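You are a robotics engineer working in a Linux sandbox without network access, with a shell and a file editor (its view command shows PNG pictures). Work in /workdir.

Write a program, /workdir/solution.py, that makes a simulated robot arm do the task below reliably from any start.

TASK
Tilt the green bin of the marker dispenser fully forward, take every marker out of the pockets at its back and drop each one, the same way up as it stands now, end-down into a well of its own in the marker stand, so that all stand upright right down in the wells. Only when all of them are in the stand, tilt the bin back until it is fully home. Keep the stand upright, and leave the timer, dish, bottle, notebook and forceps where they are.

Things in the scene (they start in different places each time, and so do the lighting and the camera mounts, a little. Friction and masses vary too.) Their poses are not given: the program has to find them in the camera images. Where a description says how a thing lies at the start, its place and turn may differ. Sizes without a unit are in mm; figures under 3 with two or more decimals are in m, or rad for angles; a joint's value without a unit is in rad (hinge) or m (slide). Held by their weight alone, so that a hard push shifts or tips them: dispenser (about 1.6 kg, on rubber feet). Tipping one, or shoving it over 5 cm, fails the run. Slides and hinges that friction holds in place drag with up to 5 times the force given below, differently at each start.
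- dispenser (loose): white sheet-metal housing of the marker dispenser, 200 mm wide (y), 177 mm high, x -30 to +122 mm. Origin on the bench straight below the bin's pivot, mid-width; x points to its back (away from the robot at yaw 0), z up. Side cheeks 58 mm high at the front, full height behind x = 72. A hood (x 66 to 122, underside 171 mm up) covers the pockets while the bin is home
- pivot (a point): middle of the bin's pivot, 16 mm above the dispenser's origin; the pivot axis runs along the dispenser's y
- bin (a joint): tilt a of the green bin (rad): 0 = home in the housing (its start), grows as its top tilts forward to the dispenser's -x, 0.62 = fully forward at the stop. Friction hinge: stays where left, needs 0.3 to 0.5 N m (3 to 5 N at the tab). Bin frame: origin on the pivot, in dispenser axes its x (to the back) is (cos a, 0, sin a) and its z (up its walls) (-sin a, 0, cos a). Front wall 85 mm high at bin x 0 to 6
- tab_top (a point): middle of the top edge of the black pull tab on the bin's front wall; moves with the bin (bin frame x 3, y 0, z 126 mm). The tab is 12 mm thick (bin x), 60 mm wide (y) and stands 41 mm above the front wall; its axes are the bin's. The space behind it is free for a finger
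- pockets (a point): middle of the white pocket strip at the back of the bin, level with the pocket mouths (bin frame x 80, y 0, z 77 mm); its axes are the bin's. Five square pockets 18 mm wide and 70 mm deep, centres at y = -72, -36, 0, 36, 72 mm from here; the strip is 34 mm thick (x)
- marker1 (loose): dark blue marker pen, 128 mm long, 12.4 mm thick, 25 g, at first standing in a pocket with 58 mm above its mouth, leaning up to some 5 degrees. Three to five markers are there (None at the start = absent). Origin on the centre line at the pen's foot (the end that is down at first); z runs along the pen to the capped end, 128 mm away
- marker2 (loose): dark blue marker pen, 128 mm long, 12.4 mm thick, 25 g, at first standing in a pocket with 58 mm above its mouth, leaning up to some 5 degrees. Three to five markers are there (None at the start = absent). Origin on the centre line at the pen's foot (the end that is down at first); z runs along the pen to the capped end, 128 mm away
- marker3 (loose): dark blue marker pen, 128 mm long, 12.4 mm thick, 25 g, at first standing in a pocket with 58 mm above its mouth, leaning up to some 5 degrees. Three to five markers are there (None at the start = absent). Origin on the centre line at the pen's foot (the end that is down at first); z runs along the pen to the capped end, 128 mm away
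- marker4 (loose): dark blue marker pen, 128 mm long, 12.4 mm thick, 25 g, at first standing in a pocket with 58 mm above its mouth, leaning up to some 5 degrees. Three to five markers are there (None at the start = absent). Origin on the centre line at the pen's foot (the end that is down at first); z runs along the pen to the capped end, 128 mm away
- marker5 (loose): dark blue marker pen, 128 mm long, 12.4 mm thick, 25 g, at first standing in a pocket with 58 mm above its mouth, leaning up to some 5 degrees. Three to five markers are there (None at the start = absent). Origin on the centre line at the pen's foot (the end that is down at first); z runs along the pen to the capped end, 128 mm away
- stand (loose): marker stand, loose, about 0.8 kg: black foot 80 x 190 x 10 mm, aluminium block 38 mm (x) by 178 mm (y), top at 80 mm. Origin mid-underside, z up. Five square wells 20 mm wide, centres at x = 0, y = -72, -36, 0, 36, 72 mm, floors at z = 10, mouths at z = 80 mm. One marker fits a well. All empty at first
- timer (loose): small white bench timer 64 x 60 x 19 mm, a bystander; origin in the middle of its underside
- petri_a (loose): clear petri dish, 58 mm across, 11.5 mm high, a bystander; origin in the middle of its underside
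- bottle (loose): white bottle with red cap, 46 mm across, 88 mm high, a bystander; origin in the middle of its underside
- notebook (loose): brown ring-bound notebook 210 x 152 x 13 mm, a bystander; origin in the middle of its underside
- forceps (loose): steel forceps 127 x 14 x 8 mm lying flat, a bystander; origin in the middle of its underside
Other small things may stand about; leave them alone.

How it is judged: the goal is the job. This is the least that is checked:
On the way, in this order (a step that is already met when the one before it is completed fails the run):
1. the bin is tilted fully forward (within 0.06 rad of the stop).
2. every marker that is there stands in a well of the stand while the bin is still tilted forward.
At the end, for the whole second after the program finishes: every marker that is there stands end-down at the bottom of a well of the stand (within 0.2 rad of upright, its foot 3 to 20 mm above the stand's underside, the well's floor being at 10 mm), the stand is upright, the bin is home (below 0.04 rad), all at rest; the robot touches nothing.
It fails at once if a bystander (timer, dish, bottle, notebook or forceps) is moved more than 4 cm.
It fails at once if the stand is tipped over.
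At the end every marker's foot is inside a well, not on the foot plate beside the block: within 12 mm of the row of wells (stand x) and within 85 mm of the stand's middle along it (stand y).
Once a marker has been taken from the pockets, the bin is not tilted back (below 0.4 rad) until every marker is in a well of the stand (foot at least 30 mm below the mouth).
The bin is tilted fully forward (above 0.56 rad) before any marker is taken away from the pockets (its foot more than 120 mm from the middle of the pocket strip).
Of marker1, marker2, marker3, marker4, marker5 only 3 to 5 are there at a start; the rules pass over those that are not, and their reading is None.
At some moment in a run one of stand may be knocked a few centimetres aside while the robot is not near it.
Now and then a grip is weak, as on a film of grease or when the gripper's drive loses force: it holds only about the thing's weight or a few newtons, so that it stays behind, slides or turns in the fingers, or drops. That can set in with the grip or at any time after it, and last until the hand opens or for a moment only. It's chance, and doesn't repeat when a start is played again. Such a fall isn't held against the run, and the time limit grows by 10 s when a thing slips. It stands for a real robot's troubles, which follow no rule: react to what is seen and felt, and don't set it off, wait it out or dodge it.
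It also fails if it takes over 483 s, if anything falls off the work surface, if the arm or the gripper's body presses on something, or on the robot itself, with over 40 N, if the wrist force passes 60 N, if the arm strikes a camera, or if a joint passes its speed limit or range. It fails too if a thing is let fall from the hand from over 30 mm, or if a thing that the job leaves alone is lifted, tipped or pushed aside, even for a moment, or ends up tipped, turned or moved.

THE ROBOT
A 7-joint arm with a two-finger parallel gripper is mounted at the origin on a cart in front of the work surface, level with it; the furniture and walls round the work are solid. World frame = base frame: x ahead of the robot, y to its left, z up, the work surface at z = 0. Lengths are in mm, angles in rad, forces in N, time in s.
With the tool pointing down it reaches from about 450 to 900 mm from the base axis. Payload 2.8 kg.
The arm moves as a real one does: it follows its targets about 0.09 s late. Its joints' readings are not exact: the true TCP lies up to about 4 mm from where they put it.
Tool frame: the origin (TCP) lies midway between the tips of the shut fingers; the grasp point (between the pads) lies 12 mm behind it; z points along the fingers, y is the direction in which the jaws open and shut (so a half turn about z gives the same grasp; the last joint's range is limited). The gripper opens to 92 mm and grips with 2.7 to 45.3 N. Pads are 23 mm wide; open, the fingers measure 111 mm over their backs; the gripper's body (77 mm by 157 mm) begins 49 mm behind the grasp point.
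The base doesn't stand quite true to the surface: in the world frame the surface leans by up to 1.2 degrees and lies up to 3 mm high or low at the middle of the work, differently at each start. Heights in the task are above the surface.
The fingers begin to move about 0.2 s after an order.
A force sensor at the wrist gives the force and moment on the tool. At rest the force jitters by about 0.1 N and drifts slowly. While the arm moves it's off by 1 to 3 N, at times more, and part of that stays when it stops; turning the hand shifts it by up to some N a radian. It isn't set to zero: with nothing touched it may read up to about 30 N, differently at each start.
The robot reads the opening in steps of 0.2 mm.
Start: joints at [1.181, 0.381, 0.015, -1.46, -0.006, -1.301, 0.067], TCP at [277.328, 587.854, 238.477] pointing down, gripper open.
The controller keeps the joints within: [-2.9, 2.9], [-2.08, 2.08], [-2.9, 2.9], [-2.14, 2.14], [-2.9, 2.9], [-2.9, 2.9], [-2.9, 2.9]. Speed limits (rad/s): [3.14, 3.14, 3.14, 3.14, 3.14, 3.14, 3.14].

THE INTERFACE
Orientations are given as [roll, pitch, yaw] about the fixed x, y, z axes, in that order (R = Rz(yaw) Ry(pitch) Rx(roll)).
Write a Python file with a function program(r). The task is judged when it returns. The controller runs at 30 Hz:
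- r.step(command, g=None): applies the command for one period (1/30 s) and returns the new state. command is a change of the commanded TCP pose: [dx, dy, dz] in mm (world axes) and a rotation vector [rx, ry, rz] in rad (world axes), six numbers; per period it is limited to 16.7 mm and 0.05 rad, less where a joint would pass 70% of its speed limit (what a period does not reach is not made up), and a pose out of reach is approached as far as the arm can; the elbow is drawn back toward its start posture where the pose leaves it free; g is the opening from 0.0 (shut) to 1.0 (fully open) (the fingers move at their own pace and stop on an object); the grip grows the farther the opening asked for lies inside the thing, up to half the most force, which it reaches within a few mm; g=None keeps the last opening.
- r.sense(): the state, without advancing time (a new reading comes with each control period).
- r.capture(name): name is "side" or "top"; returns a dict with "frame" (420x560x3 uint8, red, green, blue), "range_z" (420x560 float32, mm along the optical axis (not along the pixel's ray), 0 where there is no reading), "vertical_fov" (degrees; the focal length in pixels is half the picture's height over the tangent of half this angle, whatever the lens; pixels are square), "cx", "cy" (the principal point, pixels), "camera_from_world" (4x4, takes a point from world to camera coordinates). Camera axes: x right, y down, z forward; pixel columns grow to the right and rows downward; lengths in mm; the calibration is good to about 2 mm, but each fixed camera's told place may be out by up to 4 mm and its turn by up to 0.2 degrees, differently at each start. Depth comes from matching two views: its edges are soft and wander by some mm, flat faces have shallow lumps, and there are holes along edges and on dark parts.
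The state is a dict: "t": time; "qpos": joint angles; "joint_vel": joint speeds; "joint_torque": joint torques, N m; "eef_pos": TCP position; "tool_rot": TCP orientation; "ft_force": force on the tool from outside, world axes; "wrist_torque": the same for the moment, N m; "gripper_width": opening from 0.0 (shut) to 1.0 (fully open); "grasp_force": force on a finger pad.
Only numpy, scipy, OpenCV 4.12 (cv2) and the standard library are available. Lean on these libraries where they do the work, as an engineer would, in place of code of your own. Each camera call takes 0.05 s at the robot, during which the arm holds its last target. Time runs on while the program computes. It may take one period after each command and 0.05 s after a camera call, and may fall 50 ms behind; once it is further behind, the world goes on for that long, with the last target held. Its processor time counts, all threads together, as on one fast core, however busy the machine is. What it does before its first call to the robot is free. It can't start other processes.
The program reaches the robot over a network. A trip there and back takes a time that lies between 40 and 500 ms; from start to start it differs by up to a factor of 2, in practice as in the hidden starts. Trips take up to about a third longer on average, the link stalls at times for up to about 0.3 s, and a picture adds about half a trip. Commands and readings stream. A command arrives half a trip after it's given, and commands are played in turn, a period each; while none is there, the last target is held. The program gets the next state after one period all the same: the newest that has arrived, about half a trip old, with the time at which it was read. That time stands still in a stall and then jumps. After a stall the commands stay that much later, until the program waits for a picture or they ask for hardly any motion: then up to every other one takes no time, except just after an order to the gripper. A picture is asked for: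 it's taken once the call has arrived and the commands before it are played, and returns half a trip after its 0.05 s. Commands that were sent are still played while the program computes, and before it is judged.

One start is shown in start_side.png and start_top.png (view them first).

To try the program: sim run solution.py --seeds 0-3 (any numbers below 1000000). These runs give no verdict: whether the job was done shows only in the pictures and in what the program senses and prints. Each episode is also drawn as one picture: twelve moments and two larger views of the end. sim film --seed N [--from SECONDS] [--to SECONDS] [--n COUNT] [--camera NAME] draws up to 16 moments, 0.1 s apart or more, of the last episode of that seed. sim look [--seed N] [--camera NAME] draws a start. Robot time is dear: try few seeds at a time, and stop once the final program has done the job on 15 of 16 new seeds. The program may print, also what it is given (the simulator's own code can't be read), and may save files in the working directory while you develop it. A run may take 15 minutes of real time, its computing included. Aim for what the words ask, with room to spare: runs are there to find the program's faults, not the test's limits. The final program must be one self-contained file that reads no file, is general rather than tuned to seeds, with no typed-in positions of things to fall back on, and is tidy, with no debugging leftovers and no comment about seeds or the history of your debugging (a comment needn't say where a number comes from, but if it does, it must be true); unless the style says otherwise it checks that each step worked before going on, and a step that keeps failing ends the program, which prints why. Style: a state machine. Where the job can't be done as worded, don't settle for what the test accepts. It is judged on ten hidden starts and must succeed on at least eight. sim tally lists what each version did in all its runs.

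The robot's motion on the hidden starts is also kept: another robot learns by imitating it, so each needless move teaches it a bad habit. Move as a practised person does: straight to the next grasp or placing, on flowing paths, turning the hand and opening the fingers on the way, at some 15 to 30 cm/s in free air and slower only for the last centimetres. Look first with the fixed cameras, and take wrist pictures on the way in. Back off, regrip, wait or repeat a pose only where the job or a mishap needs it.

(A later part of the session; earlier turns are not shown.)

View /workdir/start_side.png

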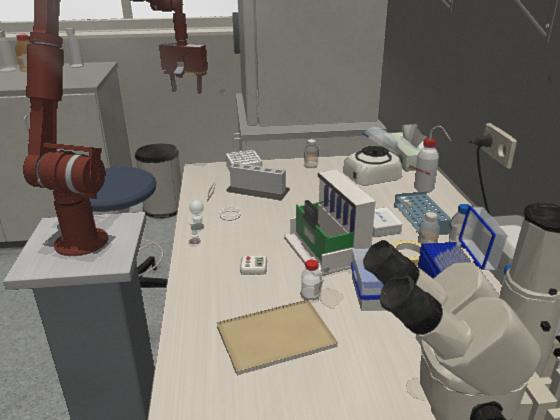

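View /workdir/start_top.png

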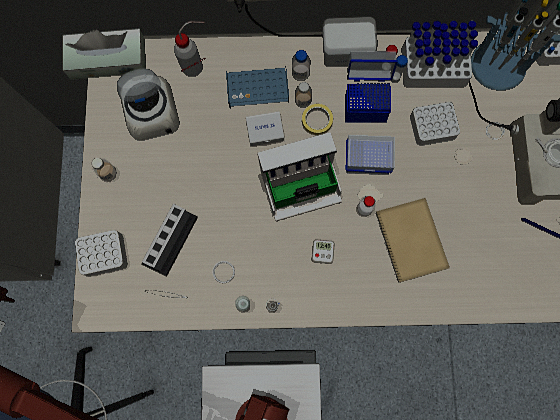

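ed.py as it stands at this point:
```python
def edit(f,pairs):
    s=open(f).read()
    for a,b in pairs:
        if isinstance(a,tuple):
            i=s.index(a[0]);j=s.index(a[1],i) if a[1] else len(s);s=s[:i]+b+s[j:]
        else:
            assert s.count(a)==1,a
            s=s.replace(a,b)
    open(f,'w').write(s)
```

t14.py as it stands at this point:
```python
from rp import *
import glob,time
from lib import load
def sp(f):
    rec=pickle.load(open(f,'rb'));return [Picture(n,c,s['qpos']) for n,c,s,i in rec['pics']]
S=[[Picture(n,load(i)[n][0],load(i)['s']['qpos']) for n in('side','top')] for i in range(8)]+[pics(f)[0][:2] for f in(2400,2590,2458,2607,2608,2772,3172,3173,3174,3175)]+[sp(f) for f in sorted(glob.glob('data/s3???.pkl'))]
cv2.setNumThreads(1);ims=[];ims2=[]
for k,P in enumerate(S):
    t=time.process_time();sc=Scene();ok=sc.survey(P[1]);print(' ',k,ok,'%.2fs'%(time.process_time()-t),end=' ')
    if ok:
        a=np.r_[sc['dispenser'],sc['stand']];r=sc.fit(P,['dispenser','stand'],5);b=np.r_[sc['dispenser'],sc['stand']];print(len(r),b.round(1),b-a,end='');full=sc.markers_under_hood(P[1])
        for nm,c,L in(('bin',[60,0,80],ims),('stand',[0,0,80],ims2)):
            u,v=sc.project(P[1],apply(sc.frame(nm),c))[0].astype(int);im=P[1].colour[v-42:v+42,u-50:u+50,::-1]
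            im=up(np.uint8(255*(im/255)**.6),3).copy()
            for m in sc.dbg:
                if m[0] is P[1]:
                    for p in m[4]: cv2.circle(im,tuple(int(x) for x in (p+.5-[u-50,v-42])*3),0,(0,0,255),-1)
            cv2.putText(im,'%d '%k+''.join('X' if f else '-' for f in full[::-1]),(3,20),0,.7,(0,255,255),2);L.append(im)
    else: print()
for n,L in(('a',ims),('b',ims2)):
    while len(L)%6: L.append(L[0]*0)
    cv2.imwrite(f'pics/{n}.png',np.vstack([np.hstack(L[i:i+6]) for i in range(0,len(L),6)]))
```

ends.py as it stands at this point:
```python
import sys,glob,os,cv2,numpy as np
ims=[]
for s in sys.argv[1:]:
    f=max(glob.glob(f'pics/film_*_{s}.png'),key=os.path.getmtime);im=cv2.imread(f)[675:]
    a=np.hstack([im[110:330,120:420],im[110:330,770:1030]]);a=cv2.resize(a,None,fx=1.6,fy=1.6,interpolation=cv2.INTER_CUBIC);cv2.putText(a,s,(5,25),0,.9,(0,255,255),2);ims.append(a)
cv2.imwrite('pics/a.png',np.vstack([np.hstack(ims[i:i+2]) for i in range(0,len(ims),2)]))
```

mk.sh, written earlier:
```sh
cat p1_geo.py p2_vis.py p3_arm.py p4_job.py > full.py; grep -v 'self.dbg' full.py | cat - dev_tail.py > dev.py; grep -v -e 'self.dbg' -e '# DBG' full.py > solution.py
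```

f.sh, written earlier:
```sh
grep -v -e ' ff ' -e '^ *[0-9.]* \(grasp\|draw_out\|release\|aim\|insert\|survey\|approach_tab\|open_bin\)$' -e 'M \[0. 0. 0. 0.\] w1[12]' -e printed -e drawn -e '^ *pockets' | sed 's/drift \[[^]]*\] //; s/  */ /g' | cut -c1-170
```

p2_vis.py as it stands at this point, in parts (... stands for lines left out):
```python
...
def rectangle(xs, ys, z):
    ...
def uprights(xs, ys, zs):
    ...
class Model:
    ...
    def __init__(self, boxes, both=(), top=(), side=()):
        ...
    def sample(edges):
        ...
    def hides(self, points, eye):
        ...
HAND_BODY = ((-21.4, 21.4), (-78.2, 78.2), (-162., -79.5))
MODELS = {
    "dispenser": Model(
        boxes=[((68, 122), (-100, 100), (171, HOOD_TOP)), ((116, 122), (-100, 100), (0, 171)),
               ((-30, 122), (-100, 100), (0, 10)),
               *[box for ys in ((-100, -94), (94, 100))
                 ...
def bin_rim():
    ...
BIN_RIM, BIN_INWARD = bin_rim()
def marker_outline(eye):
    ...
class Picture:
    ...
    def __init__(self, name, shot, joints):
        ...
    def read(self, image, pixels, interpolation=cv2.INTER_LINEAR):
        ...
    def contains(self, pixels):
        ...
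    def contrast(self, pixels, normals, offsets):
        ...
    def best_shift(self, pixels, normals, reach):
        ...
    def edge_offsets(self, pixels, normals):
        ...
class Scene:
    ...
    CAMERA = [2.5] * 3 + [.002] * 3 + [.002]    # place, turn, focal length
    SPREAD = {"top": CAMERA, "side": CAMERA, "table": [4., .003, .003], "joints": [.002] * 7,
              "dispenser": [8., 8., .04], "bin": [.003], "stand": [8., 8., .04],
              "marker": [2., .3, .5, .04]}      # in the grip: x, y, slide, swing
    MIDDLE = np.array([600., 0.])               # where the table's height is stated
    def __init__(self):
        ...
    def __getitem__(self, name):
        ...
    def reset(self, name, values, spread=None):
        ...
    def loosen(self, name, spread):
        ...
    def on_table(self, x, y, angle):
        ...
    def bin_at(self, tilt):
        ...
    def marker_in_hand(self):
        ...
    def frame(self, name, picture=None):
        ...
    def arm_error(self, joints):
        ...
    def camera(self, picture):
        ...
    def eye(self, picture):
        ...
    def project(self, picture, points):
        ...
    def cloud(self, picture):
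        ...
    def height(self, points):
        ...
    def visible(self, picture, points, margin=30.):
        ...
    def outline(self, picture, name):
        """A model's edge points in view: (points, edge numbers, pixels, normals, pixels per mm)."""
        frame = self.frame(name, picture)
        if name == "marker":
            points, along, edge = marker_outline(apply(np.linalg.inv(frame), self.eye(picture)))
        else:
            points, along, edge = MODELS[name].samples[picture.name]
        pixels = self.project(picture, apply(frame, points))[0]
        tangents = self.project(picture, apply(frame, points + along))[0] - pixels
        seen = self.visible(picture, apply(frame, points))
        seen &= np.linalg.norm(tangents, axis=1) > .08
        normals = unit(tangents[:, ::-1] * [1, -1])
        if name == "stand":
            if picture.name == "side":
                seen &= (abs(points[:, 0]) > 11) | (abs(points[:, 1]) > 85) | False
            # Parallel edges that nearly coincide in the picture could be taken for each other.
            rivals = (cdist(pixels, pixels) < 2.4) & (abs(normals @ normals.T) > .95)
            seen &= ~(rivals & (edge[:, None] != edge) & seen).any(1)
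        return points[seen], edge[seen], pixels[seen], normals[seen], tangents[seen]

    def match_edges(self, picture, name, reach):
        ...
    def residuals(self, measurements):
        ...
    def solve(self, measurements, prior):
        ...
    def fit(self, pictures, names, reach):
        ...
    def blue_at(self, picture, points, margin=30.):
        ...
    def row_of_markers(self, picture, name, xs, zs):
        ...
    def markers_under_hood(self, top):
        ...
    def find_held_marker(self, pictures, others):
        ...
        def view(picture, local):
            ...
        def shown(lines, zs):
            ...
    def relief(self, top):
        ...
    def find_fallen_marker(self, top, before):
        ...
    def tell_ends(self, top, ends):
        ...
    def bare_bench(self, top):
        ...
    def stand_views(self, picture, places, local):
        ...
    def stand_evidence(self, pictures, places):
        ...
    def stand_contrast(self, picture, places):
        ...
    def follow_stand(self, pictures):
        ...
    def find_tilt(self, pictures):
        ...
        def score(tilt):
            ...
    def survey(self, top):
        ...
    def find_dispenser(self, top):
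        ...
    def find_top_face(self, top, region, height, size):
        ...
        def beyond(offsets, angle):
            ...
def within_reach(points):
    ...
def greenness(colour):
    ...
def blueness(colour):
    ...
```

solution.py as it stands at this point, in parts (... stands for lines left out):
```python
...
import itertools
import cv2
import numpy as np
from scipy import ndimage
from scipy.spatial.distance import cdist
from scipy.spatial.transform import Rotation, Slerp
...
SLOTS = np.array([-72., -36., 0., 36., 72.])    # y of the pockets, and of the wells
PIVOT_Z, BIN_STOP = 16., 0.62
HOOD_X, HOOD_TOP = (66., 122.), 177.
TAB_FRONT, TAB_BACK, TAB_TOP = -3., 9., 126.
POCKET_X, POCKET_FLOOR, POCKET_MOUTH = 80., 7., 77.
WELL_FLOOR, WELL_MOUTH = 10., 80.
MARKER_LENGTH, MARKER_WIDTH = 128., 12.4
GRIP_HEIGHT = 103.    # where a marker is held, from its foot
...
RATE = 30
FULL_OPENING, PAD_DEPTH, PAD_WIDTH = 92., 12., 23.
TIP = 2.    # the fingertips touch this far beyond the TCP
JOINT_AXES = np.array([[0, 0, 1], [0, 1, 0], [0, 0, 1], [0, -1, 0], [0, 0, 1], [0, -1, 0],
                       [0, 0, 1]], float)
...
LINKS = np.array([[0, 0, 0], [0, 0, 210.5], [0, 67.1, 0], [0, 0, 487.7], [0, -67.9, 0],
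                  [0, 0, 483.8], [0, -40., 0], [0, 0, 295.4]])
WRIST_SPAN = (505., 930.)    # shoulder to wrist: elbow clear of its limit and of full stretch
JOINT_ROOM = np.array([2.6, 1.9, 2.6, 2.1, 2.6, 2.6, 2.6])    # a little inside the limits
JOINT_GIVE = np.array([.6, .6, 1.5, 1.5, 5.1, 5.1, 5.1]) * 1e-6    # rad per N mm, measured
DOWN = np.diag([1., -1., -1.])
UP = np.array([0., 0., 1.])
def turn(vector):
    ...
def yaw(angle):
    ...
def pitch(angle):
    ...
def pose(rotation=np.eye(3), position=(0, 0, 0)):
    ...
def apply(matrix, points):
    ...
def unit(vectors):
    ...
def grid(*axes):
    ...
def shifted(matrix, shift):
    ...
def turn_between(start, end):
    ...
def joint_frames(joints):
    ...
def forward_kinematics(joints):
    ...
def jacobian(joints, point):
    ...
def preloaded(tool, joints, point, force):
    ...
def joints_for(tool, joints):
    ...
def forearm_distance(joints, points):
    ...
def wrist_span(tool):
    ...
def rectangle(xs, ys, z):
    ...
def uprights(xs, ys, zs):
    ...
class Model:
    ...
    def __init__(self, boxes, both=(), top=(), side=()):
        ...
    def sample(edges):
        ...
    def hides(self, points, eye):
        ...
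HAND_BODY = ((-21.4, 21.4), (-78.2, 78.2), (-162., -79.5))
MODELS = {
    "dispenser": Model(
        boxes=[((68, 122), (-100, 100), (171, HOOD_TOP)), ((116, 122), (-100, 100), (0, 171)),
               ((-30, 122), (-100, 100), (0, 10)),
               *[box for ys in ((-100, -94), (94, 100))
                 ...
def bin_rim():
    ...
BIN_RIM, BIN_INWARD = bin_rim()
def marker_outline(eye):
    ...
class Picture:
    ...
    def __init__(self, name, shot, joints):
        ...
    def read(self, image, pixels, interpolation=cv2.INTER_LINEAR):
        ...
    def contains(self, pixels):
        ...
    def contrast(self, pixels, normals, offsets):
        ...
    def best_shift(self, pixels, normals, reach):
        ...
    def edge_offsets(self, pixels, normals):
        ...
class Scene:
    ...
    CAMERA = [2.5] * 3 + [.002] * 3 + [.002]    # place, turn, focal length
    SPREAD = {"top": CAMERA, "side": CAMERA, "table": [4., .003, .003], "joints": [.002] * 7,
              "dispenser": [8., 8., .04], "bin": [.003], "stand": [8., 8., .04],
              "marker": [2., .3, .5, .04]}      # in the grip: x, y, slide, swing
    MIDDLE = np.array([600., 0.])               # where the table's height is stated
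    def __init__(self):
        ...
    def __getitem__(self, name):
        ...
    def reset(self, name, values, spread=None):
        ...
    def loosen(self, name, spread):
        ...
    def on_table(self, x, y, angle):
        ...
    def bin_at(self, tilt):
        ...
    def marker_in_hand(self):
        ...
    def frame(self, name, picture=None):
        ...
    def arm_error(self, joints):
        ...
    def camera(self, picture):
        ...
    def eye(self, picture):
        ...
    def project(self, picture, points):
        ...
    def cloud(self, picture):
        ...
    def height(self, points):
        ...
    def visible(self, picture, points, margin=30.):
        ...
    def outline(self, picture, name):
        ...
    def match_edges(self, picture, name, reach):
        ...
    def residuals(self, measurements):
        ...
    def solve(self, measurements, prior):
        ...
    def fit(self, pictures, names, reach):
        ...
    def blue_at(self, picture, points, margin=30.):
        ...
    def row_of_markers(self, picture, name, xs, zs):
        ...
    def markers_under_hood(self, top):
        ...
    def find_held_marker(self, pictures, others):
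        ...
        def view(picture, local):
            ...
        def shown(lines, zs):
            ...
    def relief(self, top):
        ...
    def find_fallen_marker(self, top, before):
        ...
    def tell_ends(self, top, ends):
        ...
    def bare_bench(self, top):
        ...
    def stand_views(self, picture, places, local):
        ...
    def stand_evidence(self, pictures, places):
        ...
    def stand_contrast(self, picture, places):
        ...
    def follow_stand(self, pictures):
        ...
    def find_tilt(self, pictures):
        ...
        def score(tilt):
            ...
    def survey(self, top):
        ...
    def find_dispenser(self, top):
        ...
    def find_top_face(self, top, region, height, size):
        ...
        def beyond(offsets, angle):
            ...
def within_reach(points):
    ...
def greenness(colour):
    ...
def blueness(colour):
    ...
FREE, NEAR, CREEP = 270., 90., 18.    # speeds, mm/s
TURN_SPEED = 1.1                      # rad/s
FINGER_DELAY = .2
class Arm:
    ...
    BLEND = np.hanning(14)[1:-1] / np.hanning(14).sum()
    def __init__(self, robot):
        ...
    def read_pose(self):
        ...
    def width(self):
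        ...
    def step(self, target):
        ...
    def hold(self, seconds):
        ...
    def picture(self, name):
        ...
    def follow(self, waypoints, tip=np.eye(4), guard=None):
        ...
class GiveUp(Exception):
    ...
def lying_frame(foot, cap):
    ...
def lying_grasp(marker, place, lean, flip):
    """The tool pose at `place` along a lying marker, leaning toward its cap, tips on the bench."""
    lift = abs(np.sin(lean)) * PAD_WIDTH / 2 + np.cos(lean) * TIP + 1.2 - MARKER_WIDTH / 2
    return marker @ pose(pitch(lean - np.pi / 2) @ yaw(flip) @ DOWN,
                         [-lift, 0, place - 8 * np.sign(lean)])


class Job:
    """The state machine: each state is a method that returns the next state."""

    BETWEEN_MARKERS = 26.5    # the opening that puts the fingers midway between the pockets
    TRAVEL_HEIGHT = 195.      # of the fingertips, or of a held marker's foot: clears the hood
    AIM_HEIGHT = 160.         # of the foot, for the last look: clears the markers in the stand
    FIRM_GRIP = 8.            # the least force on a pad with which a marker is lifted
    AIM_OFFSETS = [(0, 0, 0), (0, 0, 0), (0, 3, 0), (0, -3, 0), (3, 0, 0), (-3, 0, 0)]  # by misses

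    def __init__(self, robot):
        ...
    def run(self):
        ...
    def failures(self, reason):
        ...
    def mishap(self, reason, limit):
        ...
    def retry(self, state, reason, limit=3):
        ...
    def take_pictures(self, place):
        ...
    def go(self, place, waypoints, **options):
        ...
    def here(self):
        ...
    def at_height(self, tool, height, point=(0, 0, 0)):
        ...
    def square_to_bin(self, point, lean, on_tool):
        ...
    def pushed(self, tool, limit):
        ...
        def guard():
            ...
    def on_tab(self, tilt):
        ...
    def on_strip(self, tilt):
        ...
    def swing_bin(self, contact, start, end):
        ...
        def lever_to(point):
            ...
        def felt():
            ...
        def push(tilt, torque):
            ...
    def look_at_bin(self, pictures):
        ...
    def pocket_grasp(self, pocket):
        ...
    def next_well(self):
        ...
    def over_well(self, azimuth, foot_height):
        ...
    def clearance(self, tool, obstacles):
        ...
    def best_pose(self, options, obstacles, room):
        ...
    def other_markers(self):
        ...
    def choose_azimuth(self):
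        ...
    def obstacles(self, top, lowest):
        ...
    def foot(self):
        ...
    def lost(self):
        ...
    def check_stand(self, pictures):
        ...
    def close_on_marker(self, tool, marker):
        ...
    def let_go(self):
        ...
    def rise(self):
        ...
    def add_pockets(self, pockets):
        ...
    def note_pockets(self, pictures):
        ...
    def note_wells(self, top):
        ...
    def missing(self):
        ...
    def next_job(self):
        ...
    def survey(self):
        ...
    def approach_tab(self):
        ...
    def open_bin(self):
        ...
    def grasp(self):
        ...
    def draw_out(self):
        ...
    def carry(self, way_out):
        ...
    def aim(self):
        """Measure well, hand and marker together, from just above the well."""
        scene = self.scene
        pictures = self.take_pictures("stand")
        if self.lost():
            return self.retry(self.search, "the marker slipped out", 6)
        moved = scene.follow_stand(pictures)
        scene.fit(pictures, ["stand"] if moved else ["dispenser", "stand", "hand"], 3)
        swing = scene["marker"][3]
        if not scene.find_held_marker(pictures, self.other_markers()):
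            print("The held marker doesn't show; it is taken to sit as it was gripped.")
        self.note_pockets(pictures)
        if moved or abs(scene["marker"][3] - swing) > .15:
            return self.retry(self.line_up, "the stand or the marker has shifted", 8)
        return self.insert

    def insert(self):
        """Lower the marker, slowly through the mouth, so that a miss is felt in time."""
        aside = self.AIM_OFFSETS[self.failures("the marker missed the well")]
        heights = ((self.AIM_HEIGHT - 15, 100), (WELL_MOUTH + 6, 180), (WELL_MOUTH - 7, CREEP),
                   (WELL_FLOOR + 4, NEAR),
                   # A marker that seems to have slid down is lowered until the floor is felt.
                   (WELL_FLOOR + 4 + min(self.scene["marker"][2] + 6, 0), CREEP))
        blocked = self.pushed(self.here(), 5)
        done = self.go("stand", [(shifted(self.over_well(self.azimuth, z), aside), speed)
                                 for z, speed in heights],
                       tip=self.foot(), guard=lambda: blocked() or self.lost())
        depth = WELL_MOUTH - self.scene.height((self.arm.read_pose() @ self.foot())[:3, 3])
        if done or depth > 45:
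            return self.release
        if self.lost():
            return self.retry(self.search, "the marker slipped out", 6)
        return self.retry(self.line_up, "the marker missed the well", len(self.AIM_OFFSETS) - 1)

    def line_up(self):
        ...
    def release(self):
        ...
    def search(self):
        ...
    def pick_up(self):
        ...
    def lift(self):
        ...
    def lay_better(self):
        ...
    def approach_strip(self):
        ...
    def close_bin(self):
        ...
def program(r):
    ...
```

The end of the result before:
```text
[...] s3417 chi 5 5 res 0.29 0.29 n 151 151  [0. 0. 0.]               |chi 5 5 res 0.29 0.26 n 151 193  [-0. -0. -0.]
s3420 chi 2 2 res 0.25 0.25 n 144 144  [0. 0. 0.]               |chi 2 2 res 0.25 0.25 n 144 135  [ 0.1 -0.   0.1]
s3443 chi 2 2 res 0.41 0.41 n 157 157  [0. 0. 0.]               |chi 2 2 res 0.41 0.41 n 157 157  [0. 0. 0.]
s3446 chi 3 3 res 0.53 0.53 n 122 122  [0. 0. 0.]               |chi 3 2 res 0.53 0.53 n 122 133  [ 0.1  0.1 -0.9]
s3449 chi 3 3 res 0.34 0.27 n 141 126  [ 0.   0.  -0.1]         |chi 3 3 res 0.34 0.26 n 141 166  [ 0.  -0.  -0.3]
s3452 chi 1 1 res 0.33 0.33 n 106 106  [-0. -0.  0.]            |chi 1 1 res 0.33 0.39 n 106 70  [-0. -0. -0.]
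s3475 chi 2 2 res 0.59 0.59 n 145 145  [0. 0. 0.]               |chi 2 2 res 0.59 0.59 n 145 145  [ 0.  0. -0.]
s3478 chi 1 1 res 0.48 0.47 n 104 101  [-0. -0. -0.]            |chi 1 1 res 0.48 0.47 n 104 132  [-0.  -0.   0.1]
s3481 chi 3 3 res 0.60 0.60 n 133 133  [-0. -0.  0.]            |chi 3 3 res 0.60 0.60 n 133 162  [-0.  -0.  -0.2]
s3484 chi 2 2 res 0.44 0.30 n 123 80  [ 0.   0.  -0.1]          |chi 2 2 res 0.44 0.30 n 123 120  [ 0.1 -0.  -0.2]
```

```bash
cd /workdir && cp p2_B.py p2_vis.py && python3 - <<'E'
from ed import edit
edit('p2_vis.py',[(("""        if name == "stand":
            if picture""","        return points[seen], edge[seen]"),
"""        if (name, picture.name) == ("stand", "side"):
            # The wells' near and far rims lie too close together in this view to be told apart.
            seen &= (abs(points[:, :2]) > [11, 83]).any(1) | (abs(normals[:, 0]) > .45)
""")])
E
sh mk.sh; python3 t34.py | cut -c1-62 | paste - - | column -t -s$'\t'
```

View /workdir/pics/a.png

```text
bash: column: command not found
```

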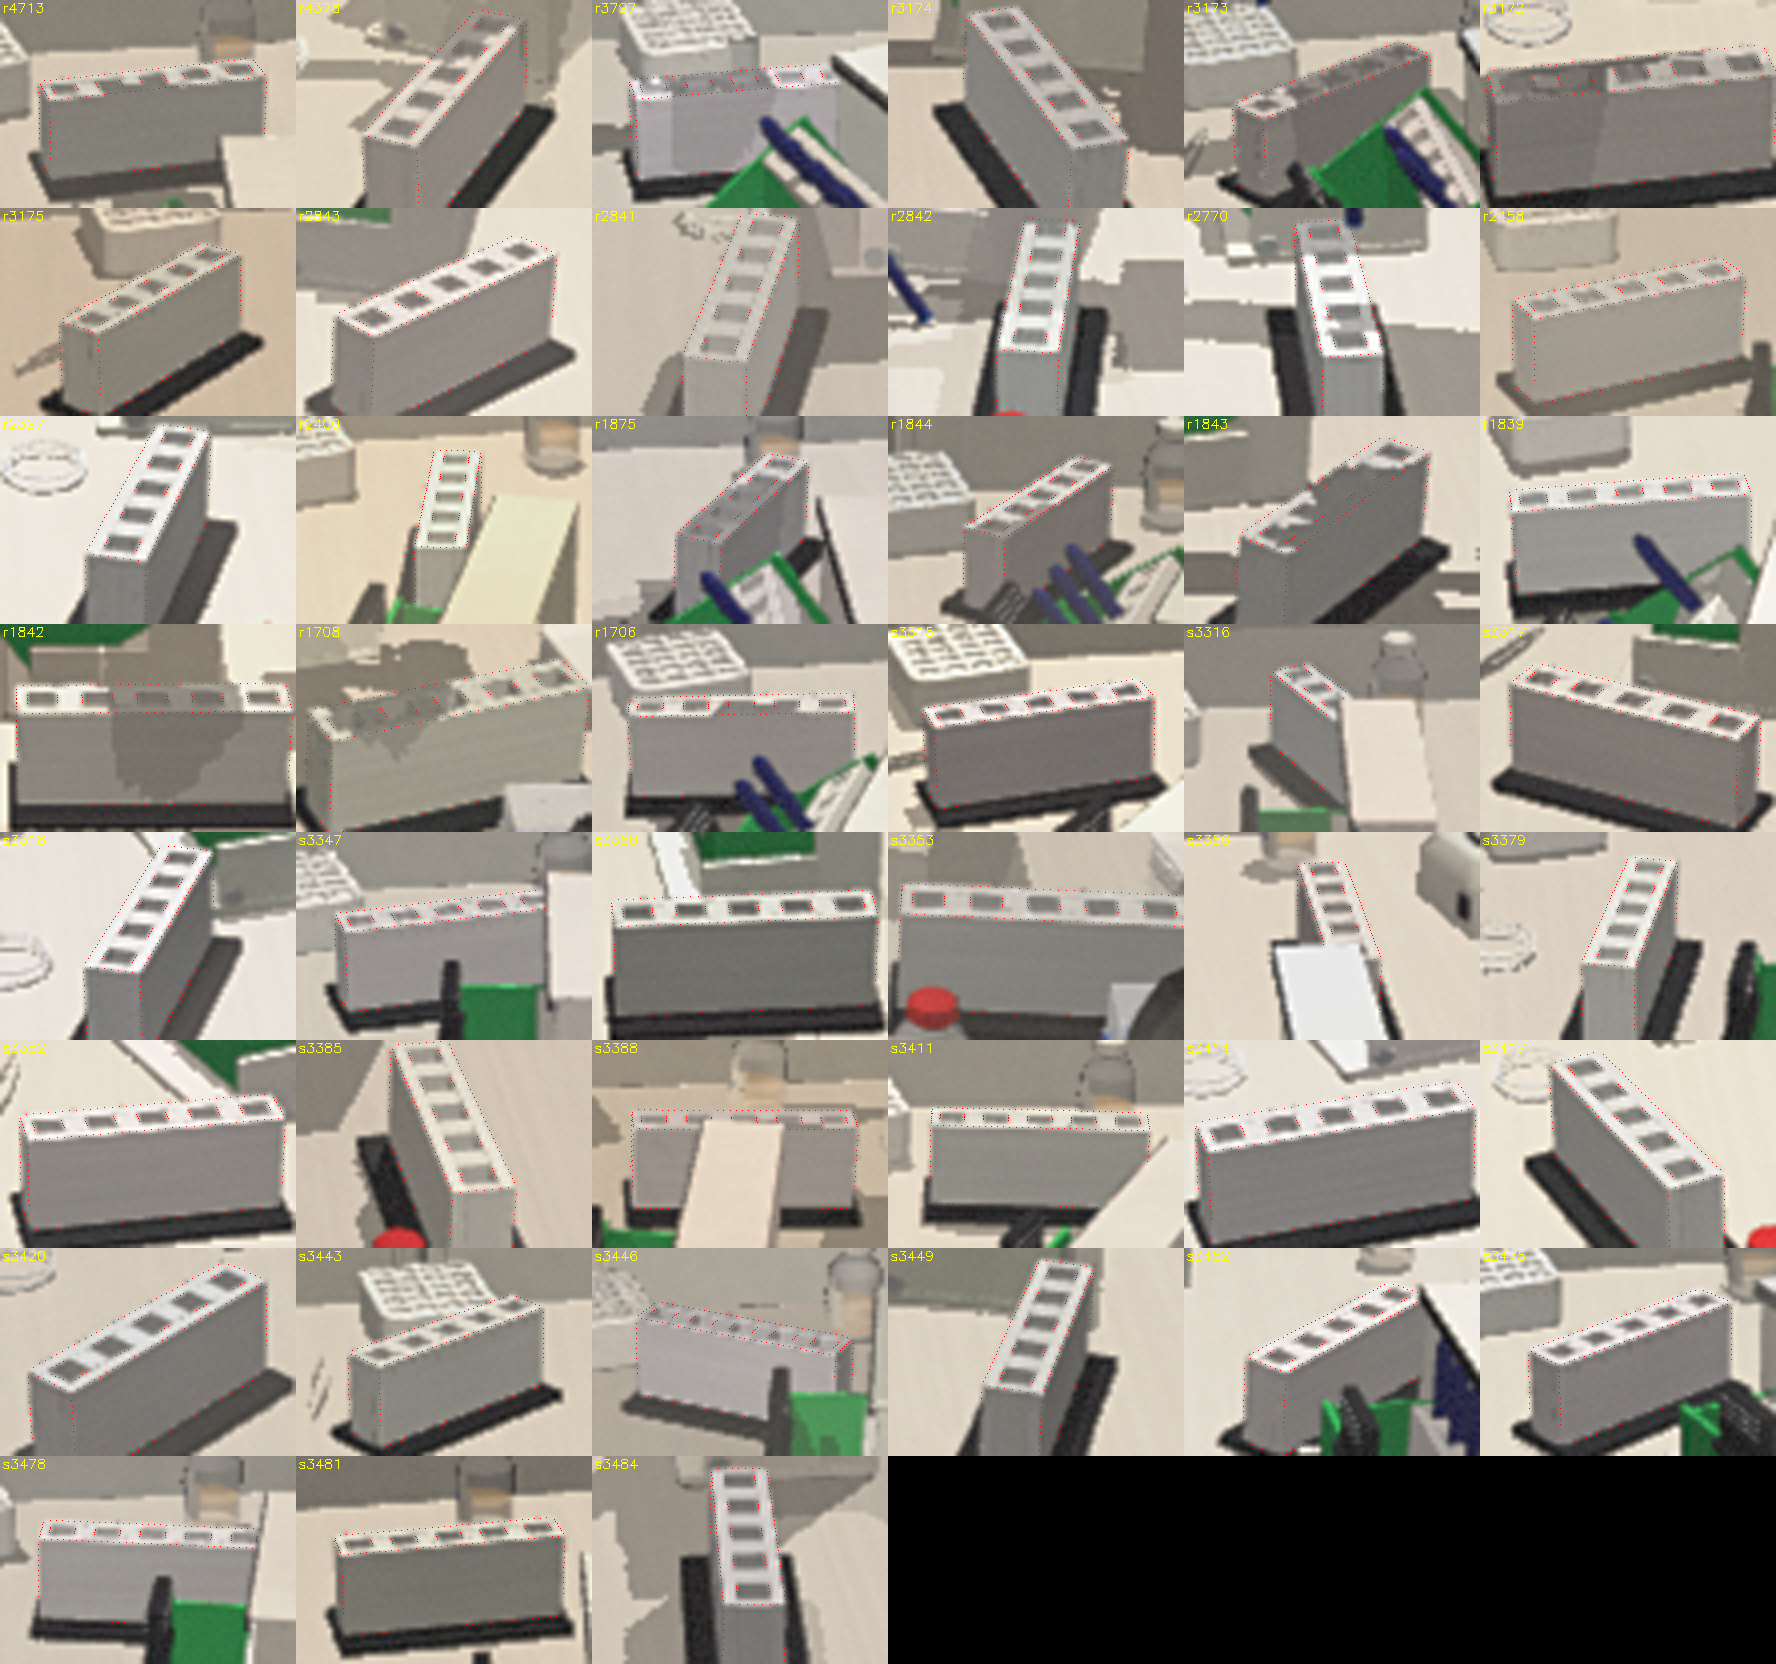

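```bash
cd /workdir && python3 t34.py | cut -c1-58 | awk '{printf "%-60s\n",$0}' | paste - - ; python3 - <<'E'
from ed import edit
edit('p4_job.py',[
("""    AIM_OFFSETS = [(0, 0, 0), (0, 0, 0), (0, 3, 0), (0, -3, 0), (3, 0, 0), (-3, 0, 0)]  # by misses
""","""    AIM_OFFSETS = [(0, 0), (2, 2), (-2, -2), (3, -3), (-3, 3), (4, 4), (-4, -4)]    # by misses
"""),
("""        aside = self.AIM_OFFSETS[self.failures("the marker missed the well")]
        heights = ((self.AIM_HEIGHT - 15, 100), (WELL_MOUTH + 6, 180), (WELL_MOUTH - 7, CREEP),
                   (WELL_FLOOR + 4, NEAR),
""","""        aside = self.scene.frame("stand")[:3, :2] @ self.AIM_OFFSETS[self.failures(self.MISS)]
        heights = ((self.AIM_HEIGHT - 15, 100), (WELL_MOUTH + 5, 180), (WELL_MOUTH - 15, CREEP),
                   (WELL_FLOOR + 4, 110),
"""),
('''self.retry(self.line_up, "the marker missed the well", len''','''self.retry(self.line_up, self.MISS, len'''),
("""    # by misses
""","""    # by misses
    MISS = "the marker missed the well"
"""),
("""        if moved or abs(scene["marker"][3] - swing) > .15:
""","""        if moved or abs(scene["marker"][3] - swing) > .15:
            self.tries.pop((self.MISS, len(self.filled)), None)    # that explains any miss
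"""),
('''"""Lower the marker, slowly through the mouth, so that a miss is felt in time."""''','''"""Lower the marker, creeping through the mouth until a miss would have been reported."""'''),
])
E
sh mk.sh; awk 'length>100' solution.py
cat > inj3.py <<'E'
_ins=Job.insert
def insert(self):
    if len(self.filled)==1:
        o=self.AIM_OFFSETS;self.AIM_OFFSETS=[(x+5.2,y) for x,y in o];r=_ins(self);self.AIM_OFFSETS=o;return r
    return _ins(self)
Job.insert=insert
E
cat dev.py inj3.py > devk.py; sim run devk.py --seeds 408 | sh f.sh | grep -v ' pk '
```

```text
r4713 chi 22 9 res 0.67 0.56 n 131 172 [-0.1  4.8  2. ] [-  	r4378 chi 8 7 res 0.30 0.28 n 143 183 [-0.2  0.1  0. ] [ 0  
r3797 chi 9 9 res 0.50 0.50 n 111 146 [-0.  -0.1 -0. ] [-0  	r3174 chi 4 4 res 0.30 0.28 n 148 187 [ 0.1 -0.  -0. ] [-0  
r3173 chi 5 5 res 0.35 0.35 n 111 111 [0. 0. 0.] [0. 0. 0.  	r3172 chi 3 3 res 0.31 0.31 n 146 186 [-0.  -0.1 -0.2] [ 0  
r3175 chi 1 1 res 0.28 0.30 n 143 184  [ 0.  -0.1  0. ]     	r2843 chi 5 5 res 0.32 0.31 n 149 165  [ 0.1 -0.  -0.1]     
r2841 chi 3 4 res 0.40 0.35 n 139 181  [ 0.2  0.  -0. ]     	r2842 chi 7 7 res 0.36 0.33 n 102 143 [ 0.1  0.  -0. ] [ 0  
r2770 chi 5 5 res 0.35 0.32 n 127 167 [-0.1 -0.  -0.1] [ 0  	r2458 chi 1 2 res 0.47 0.48 n 140 185  [ 0.2 -0.2  0.3]     
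r2397 chi 2 2 res 0.31 0.29 n 149 190  [ 0. -0. -0.]        	r2400 chi 1 1 res 0.37 0.34 n 104 144  [ 0.   0.1 -0.1]     
r1875 chi 7 6 res 0.31 0.35 n 113 140 [ 0.  -0.  -0.1] [ 0  	r1844 chi 9 9 res 0.32 0.31 n 115 153 [ 0.1 -0.   0.1] [-0  
r1843 chi 8 8 res 0.44 0.42 n 107 128 [0.1 0.  0.1] [0. 0.  	r1839 chi 8 8 res 0.60 0.54 n 130 170 [-0.  0. -0.] [-0.1   
r1842 chi 2 2 res 0.23 0.22 n 150 191 [ 0.   0.1 -0.1] [ 0  	r1708 chi 4 4 res 0.40 0.36 n 130 165 [-0.   0.  -0.1] [-0  
r1706 chi 7 6 res 0.48 0.44 n 103 138 [-0.1  0.2  0. ] [-0  	s3315 chi 2 2 res 0.47 0.43 n 147 187  [ 0.  -0.   0.1]     
s3316 chi 5 5 res 0.27 0.26 n 77 94  [0. 0. 0.]             	s3317 chi 1 0 res 0.40 0.32 n 150 187  [-0.  -0.1 -0.7]     
s3318 chi 3 3 res 0.37 0.33 n 147 187  [-0. -0.  0.]        	s3347 chi 1 1 res 0.57 0.50 n 108 143  [-0.2  0.1 -0.3]     
s3350 chi 2 2 res 0.35 0.31 n 139 176  [ 0.2 -0.   0.1]     	s3353 chi 3 3 res 0.27 0.25 n 115 154  [ 0.1 -0.  -0. ]     
s3356 chi 2 2 res 0.38 0.33 n 92 122  [-0.1  0.  -0.1]      	s3379 chi 3 3 res 0.29 0.28 n 147 189  [-0.   0.  -0.1]     
s3382 chi 5 5 res 0.35 0.35 n 138 179  [-0.1  0.   0. ]     	s3385 chi 4 4 res 0.32 0.32 n 145 189  [ 0.  -0.1 -0.3]     
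s3388 chi 2 2 res 0.59 0.54 n 124 158  [ 0.1 -0.   0.2]     	s3411 chi 1 1 res 0.43 0.37 n 118 158  [-0.   0.  -0.1]     
s3414 chi 3 3 res 0.28 0.29 n 140 180  [ 0.2 -0.1 -0.2]     	s3417 chi 5 5 res 0.29 0.26 n 151 193  [-0. -0. -0.]        
s3420 chi 2 2 res 0.25 0.23 n 144 187  [0.1 0.  0. ]        	s3443 chi 2 2 res 0.41 0.41 n 157 157  [0. 0. 0.]           
s3446 chi 3 2 res 0.53 0.54 n 122 149  [ 0.1  0.1 -0.7]     	s3449 chi 3 3 res 0.34 0.32 n 141 181  [ 0.  -0.  -0.2]     
s3452 chi 1 1 res 0.33 0.30 n 106 146  [-0.   0.1 -0. ]     	s3475 chi 2 2 res 0.59 0.59 n 145 145  [-0.  0.  0.]        
s3478 chi 1 1 res 0.48 0.45 n 104 144  [ 0.  -0.   0.1]     	s3481 chi 3 2 res 0.60 0.58 n 133 178  [-0.   0.  -0.3]     
s3484 chi 2 2 res 0.44 0.41 n 123 163  [ 0.1 -0.  -0.2]     	
seed 408: ran (67.83 s, 2.06 s of it while the program computed)
 peaks (forces smoothed over 0.04 s; joint_speed as a share of its limit): {'wrist_N': 33.62, 'joint_speed': 0.24}
 face 0.89 face 0.74 shade [20. 19. 68. 68. 22.]
 [4, 1, 0] [4, 2, 0, 3, 1]
 err [-0.6 -1.3 0.7] D [ 529.43 -143.85 6.2 ] S [606.76 265.93 1.71] bin [0.] M [0. 0. 0. 0.] w26.5 f0.0
 hinge 880
 err [-0.4 -1.2 0.9] D [ 529.54 -143.41 6.2 ] S [606.97 265.88 1.71] bin [0.599] M [0. 0. 0. 0.] w26.5 f0.0
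 err [ 0.6 -1.3 1. ] D [ 529.83 -143.64 6.2 ] S [606.98 265.52 1.71] bin [0.599] M [0.03 0. 0. 0. ] w11.8 f22.6
 force [1.5 1. 1.1]
 err [-0.2 -1.4 1.1] D [ 529.84 -143.67 6.2 ] S [607.08 265. 1.71] bin [0.599] M [0.03 0. 0. 0. ] w11.8 f22.6
 err [ 0.8 -1.2 0.6] D [ 530.35 -143.76 6.2 ] S [607.37 265.3 1.71] bin [0.599] M [ 0.45 -0. 0. -0.01] w11.8 f22.6
 force [1.3 1.3 5.7]
 At 33.0 s the marker missed the well.
 33.0 line_up
 err [ 0.8 -1.1 0.4] D [ 530.57 -143.76 6.2 ] S [607.54 265.46 1.72] bin [0.599] M [ 1.25 -0. 0. -0.01] w11.8 f22.6
 force [0.9 0.9 5.7]
 At 36.9 s the marker missed the well.
 36.9 line_up
 err [ 0.8 -1. 0.3] D [ 530.67 -143.79 6.2 ] S [607.61 265.37 1.71] bin [0.599] M [ 0.77 -0. 0. 0. ] w11.8 f22.6
 force [0.7 0.9 1.2]
 KNOCK [530.46641053 257.23129139 1.69859133]
 err [ 0.1 -1.5 0.7] D [ 530.66 -143.83 6.2 ] S [532.14 259.01 1.71] bin [0.599] M [ 0.77 -0. 0. 0. ] w11.8 f22.6
 err [ 0.9 -1.1 0.4] D [ 530.7 -143.79 6.2 ] S [531.99 258.97 1.7 ] bin [0.599] M [ 1.38 -0. 0. -0.02] w11.8 f22.6
 force [1.1 0.9 0.8]
 55.1 approach_strip
 err [ 0.3 -1.3 1. ] D [ 530.7 -143.63 6.2 ] S [531.99 259.26 1.7 ] bin [0.605] M [ 1.36 -0. -0. -0.02] w26.5 f0.0
 wells [True, False, True, False, True]
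 59.1 close_bin
 hinge 596
 err [ 0.7 -1.8 1.7] D [ 530.97 -143.59 6.2 ] S [532.27 259.2 1.71] bin [0.001] M [ 1.25 -0. -0. -0.01] w0.5 f0.0
 Done: every marker is in the stand and the bin is home.
 saved data/r4965.pkl
1 run
```

```bash
cd /workdir && python3 t14.py | grep -c ' True '; sim run solution.py --seeds 500-503 | grep -v -e drawn -e printed; sim tally | tail -1
```

```text
42
seed 500: ran (67.94 s, 1.68 s of it while the program computed)
  peaks (forces smoothed over 0.04 s; joint_speed as a share of its limit): {'wrist_N': 35.23, 'joint_speed': 0.32}
    Done: every marker is in the stand and the bin is home.
seed 501: ran (67.8 s, 1.74 s of it while the program computed)
  peaks (forces smoothed over 0.04 s; joint_speed as a share of its limit): {'wrist_N': 35.09, 'joint_speed': 0.37}
    At 38.5 s the stand or the marker has shifted.
    Done: every marker is in the stand and the bin is home.
seed 502: ran (74.76 s, 2.23 s of it while the program computed)
  peaks (forces smoothed over 0.04 s; joint_speed as a share of its limit): {'wrist_N': 42.38, 'joint_speed': 0.33}
    At 57.7 s the stand or the marker has shifted.
    Done: every marker is in the stand and the bin is home.
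seed 503: ran (74.73 s, 1.52 s of it while the program computed)
  peaks (forces smoothed over 0.04 s; joint_speed as a share of its limit): {'wrist_N': 40.59, 'joint_speed': 0.29}
    Done: every marker is in the stand and the bin is home.
4 run
version 26, solution.py as it stands: 4 runs, on seeds 500-503; peak wrist force 42 N, highest fall 1 mm, largest shift of a thing to be left alone 6 mm
```

```bash
cd /workdir && sim run solution.py --seeds 504-507 | grep -v -e drawn -e printed; sim tally | tail -1; python3 ends.py 500 501 502 503 504 505 506 507
```

View /workdir/pics/a.png

```text
seed 504: ran (78.96 s, 1.98 s of it while the program computed)
  peaks (forces smoothed over 0.04 s; joint_speed as a share of its limit): {'wrist_N': 32.84, 'joint_speed': 0.19}
    Done: every marker is in the stand and the bin is home.
seed 505: ran (78.69 s, 1.9 s of it while the program computed)
  peaks (forces smoothed over 0.04 s; joint_speed as a share of its limit): {'wrist_N': 33.81, 'joint_speed': 0.29}
    Done: every marker is in the stand and the bin is home.
seed 506: ran (71.11 s, 1.75 s of it while the program computed)
  peaks (forces smoothed over 0.04 s; joint_speed as a share of its limit): {'wrist_N': 41.68, 'joint_speed': 0.27}
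    Done: every marker is in the stand and the bin is home.
seed 507: ran (69.51 s, 2.08 s of it while the program computed)
  peaks (forces smoothed over 0.04 s; joint_speed as a share of its limit): {'wrist_N': 33.18, 'joint_speed': 0.41}
    At 39.9 s the stand or the marker has shifted.
    Done: every marker is in the stand and the bin is home.
4 run
version 26, solution.py as it stands: 8 runs, on seeds 500-507; peak wrist force 42 N, highest fall 2 mm, largest shift of a thing to be left alone 6 mm
```

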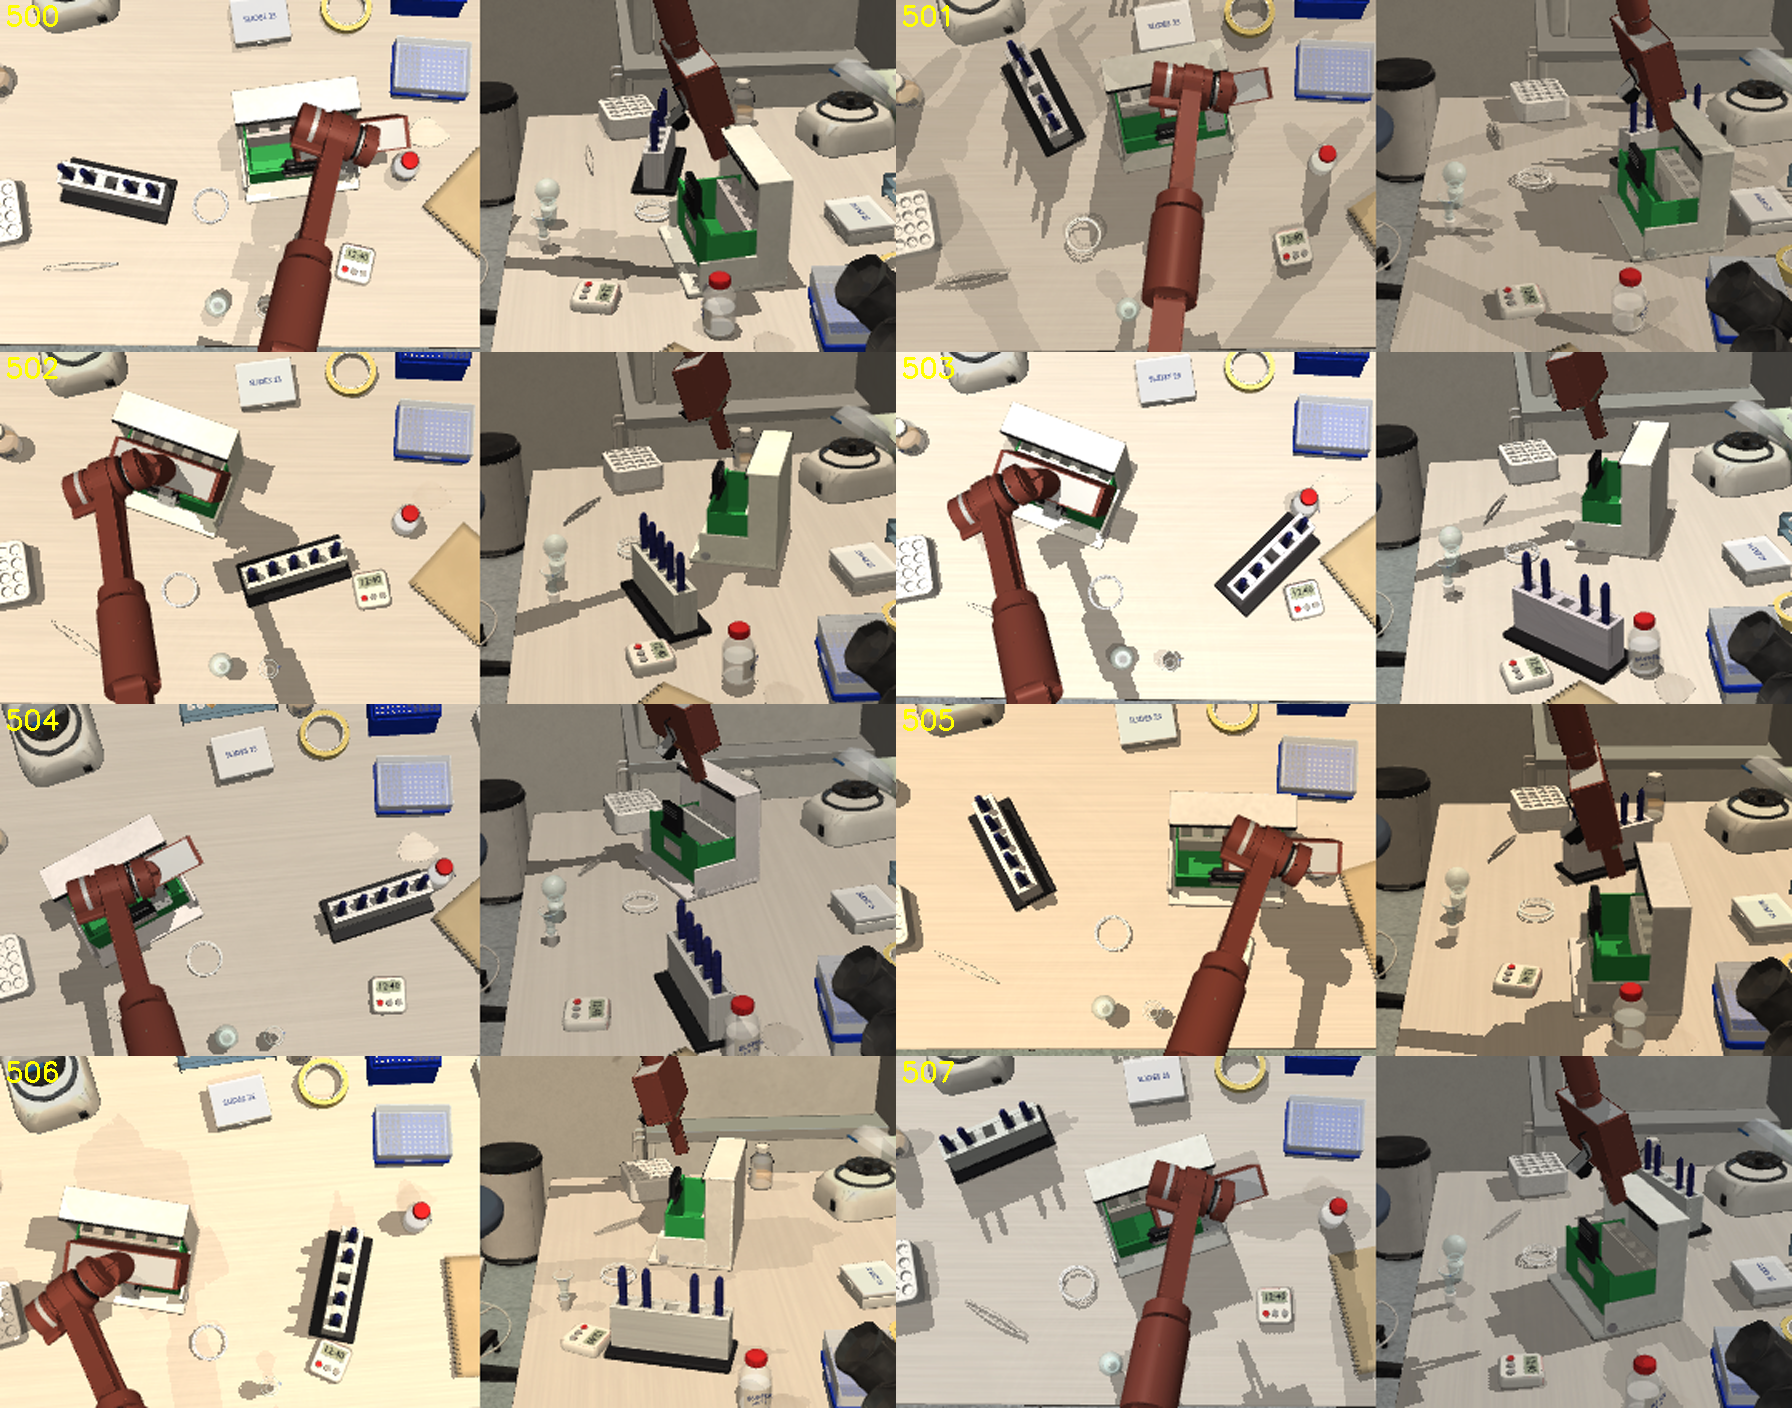

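```bash
cd /workdir && for s in 502 503; do sim film --seed $s --n 16 --camera top; done; python3 - <<'E'
import glob,os,cv2,numpy as np
R=[]
for s in(502,503):
    im=cv2.imread(max(glob.glob(f'pics/part_*_{s}.png'),key=os.path.getmtime))
    T=[im[225*(i//4):225*(i//4+1),300*(i%4):300*(i%4+1)] for i in range(16)]
    T=[np.vstack([cv2.resize(t[:12,:74],(222,30)),cv2.resize(t[75:149,140:214],None,fx=3,fy=3,interpolation=cv2.INTER_CUBIC)]) for t in T]
    R+=[np.hstack(T[:8]),np.hstack(T[8:])]
cv2.imwrite('pics/a.png',np.vstack(R))
E
```

View /workdir/pics/a.png

```bash
cd /workdir && sim run solution.py --seeds 508-511 | grep -v -e drawn -e printed; sim tally | tail -1
```

```text
picture: /workdir/pics/part_9_502.png
picture: /workdir/pics/part_10_503.png
```

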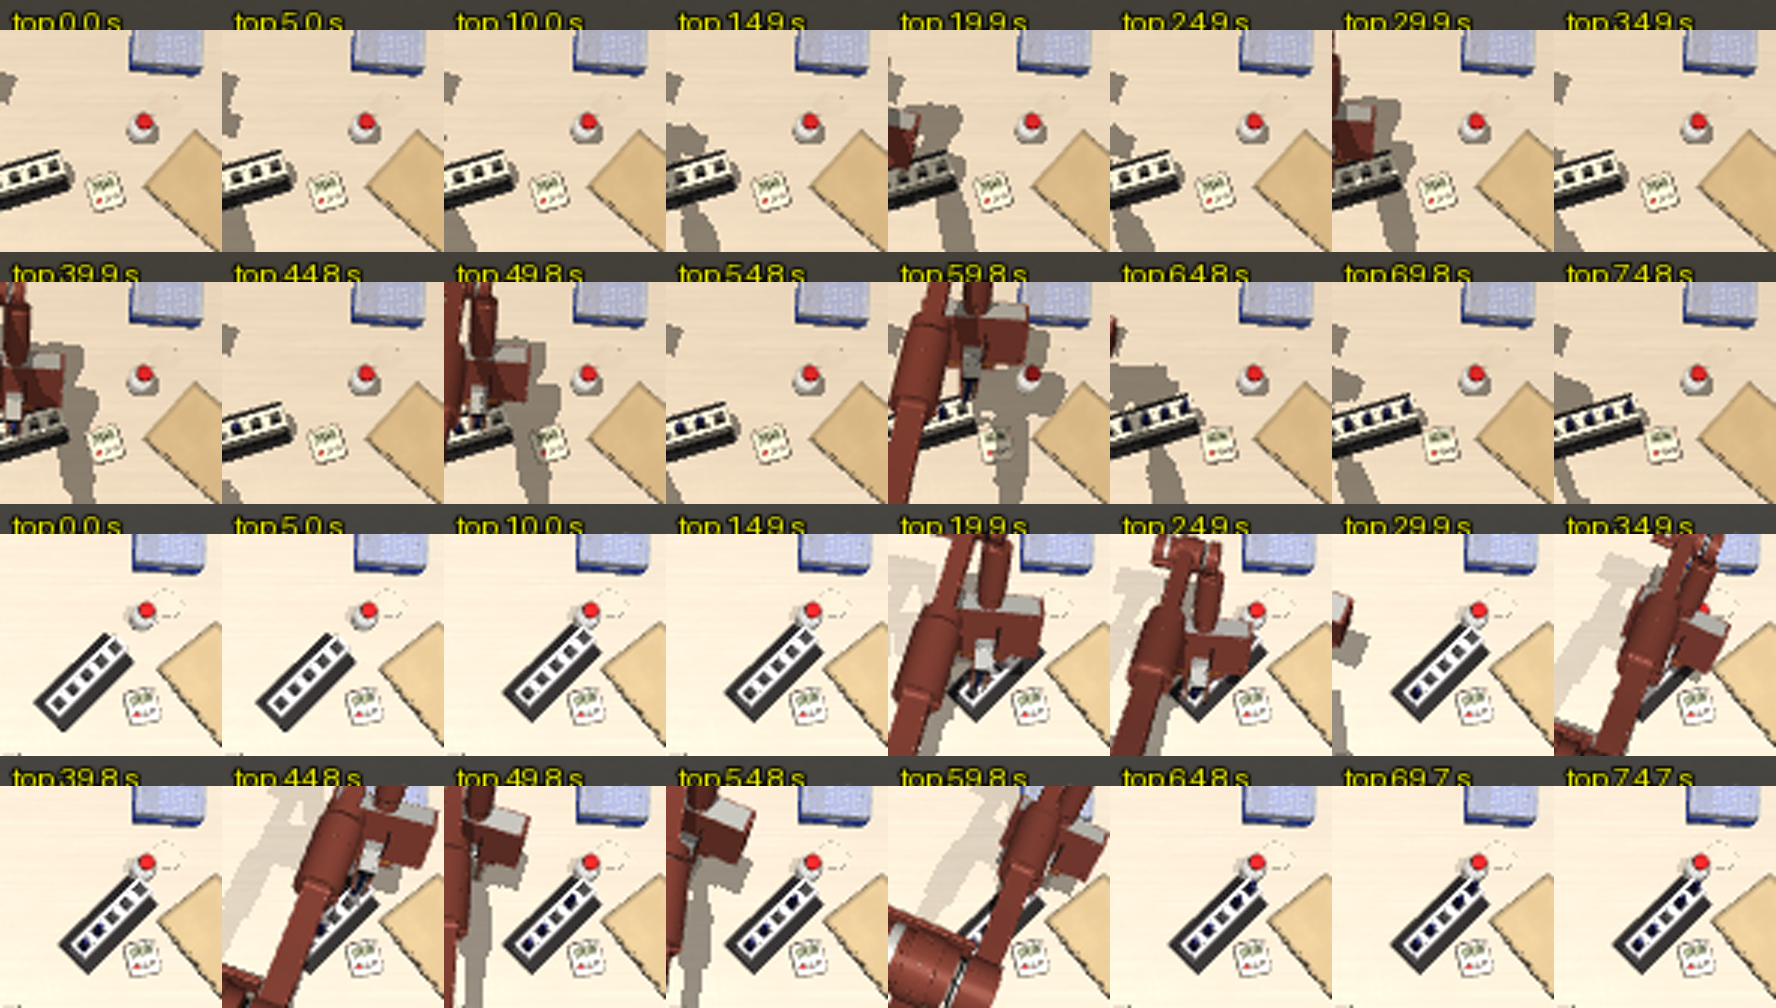

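```text
seed 508: ran (63.85 s, 1.67 s of it while the program computed)
  peaks (forces smoothed over 0.04 s; joint_speed as a share of its limit): {'wrist_N': 38.37, 'joint_speed': 0.34}
    Done: every marker is in the stand and the bin is home.
seed 509: ran (54.93 s, 1.63 s of it while the program computed)
  peaks (forces smoothed over 0.04 s; joint_speed as a share of its limit): {'wrist_N': 33.96, 'joint_speed': 0.32}
    Done: every marker is in the stand and the bin is home.
seed 510: ran (81.75 s, 2.27 s of it while the program computed)
  peaks (forces smoothed over 0.04 s; joint_speed as a share of its limit): {'wrist_N': 36.61, 'joint_speed': 0.34}
    At 40.4 s the stand or the marker has shifted.
    Done: every marker is in the stand and the bin is home.
seed 511: ran (51.38 s, 3.59 s of it while the program computed)
  peaks (forces smoothed over 0.04 s; joint_speed as a share of its limit): {'wrist_N': 27.8, 'joint_speed': 0.38}
    At 20.9 s the stand or the marker has shifted.
    At 24.1 s the stand or the marker has shifted.
    At 26.2 s the stand or the marker has shifted.
    At 31.5 s the stand or the marker has shifted.
    At 34.6 s the stand or the marker has shifted.
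    At 40.1 s the stand or the marker has shifted.
    At 43.0 s the stand or the marker has shifted.
    At 44.8 s the stand or the marker has shifted.
    Stopped: again and again the stand or the marker has shifted.
4 run
version 26, solution.py as it stands: 12 runs, on seeds 500-511; peak wrist force 42 N, highest fall 2 mm, largest shift of a thing to be left alone 6 mm
```

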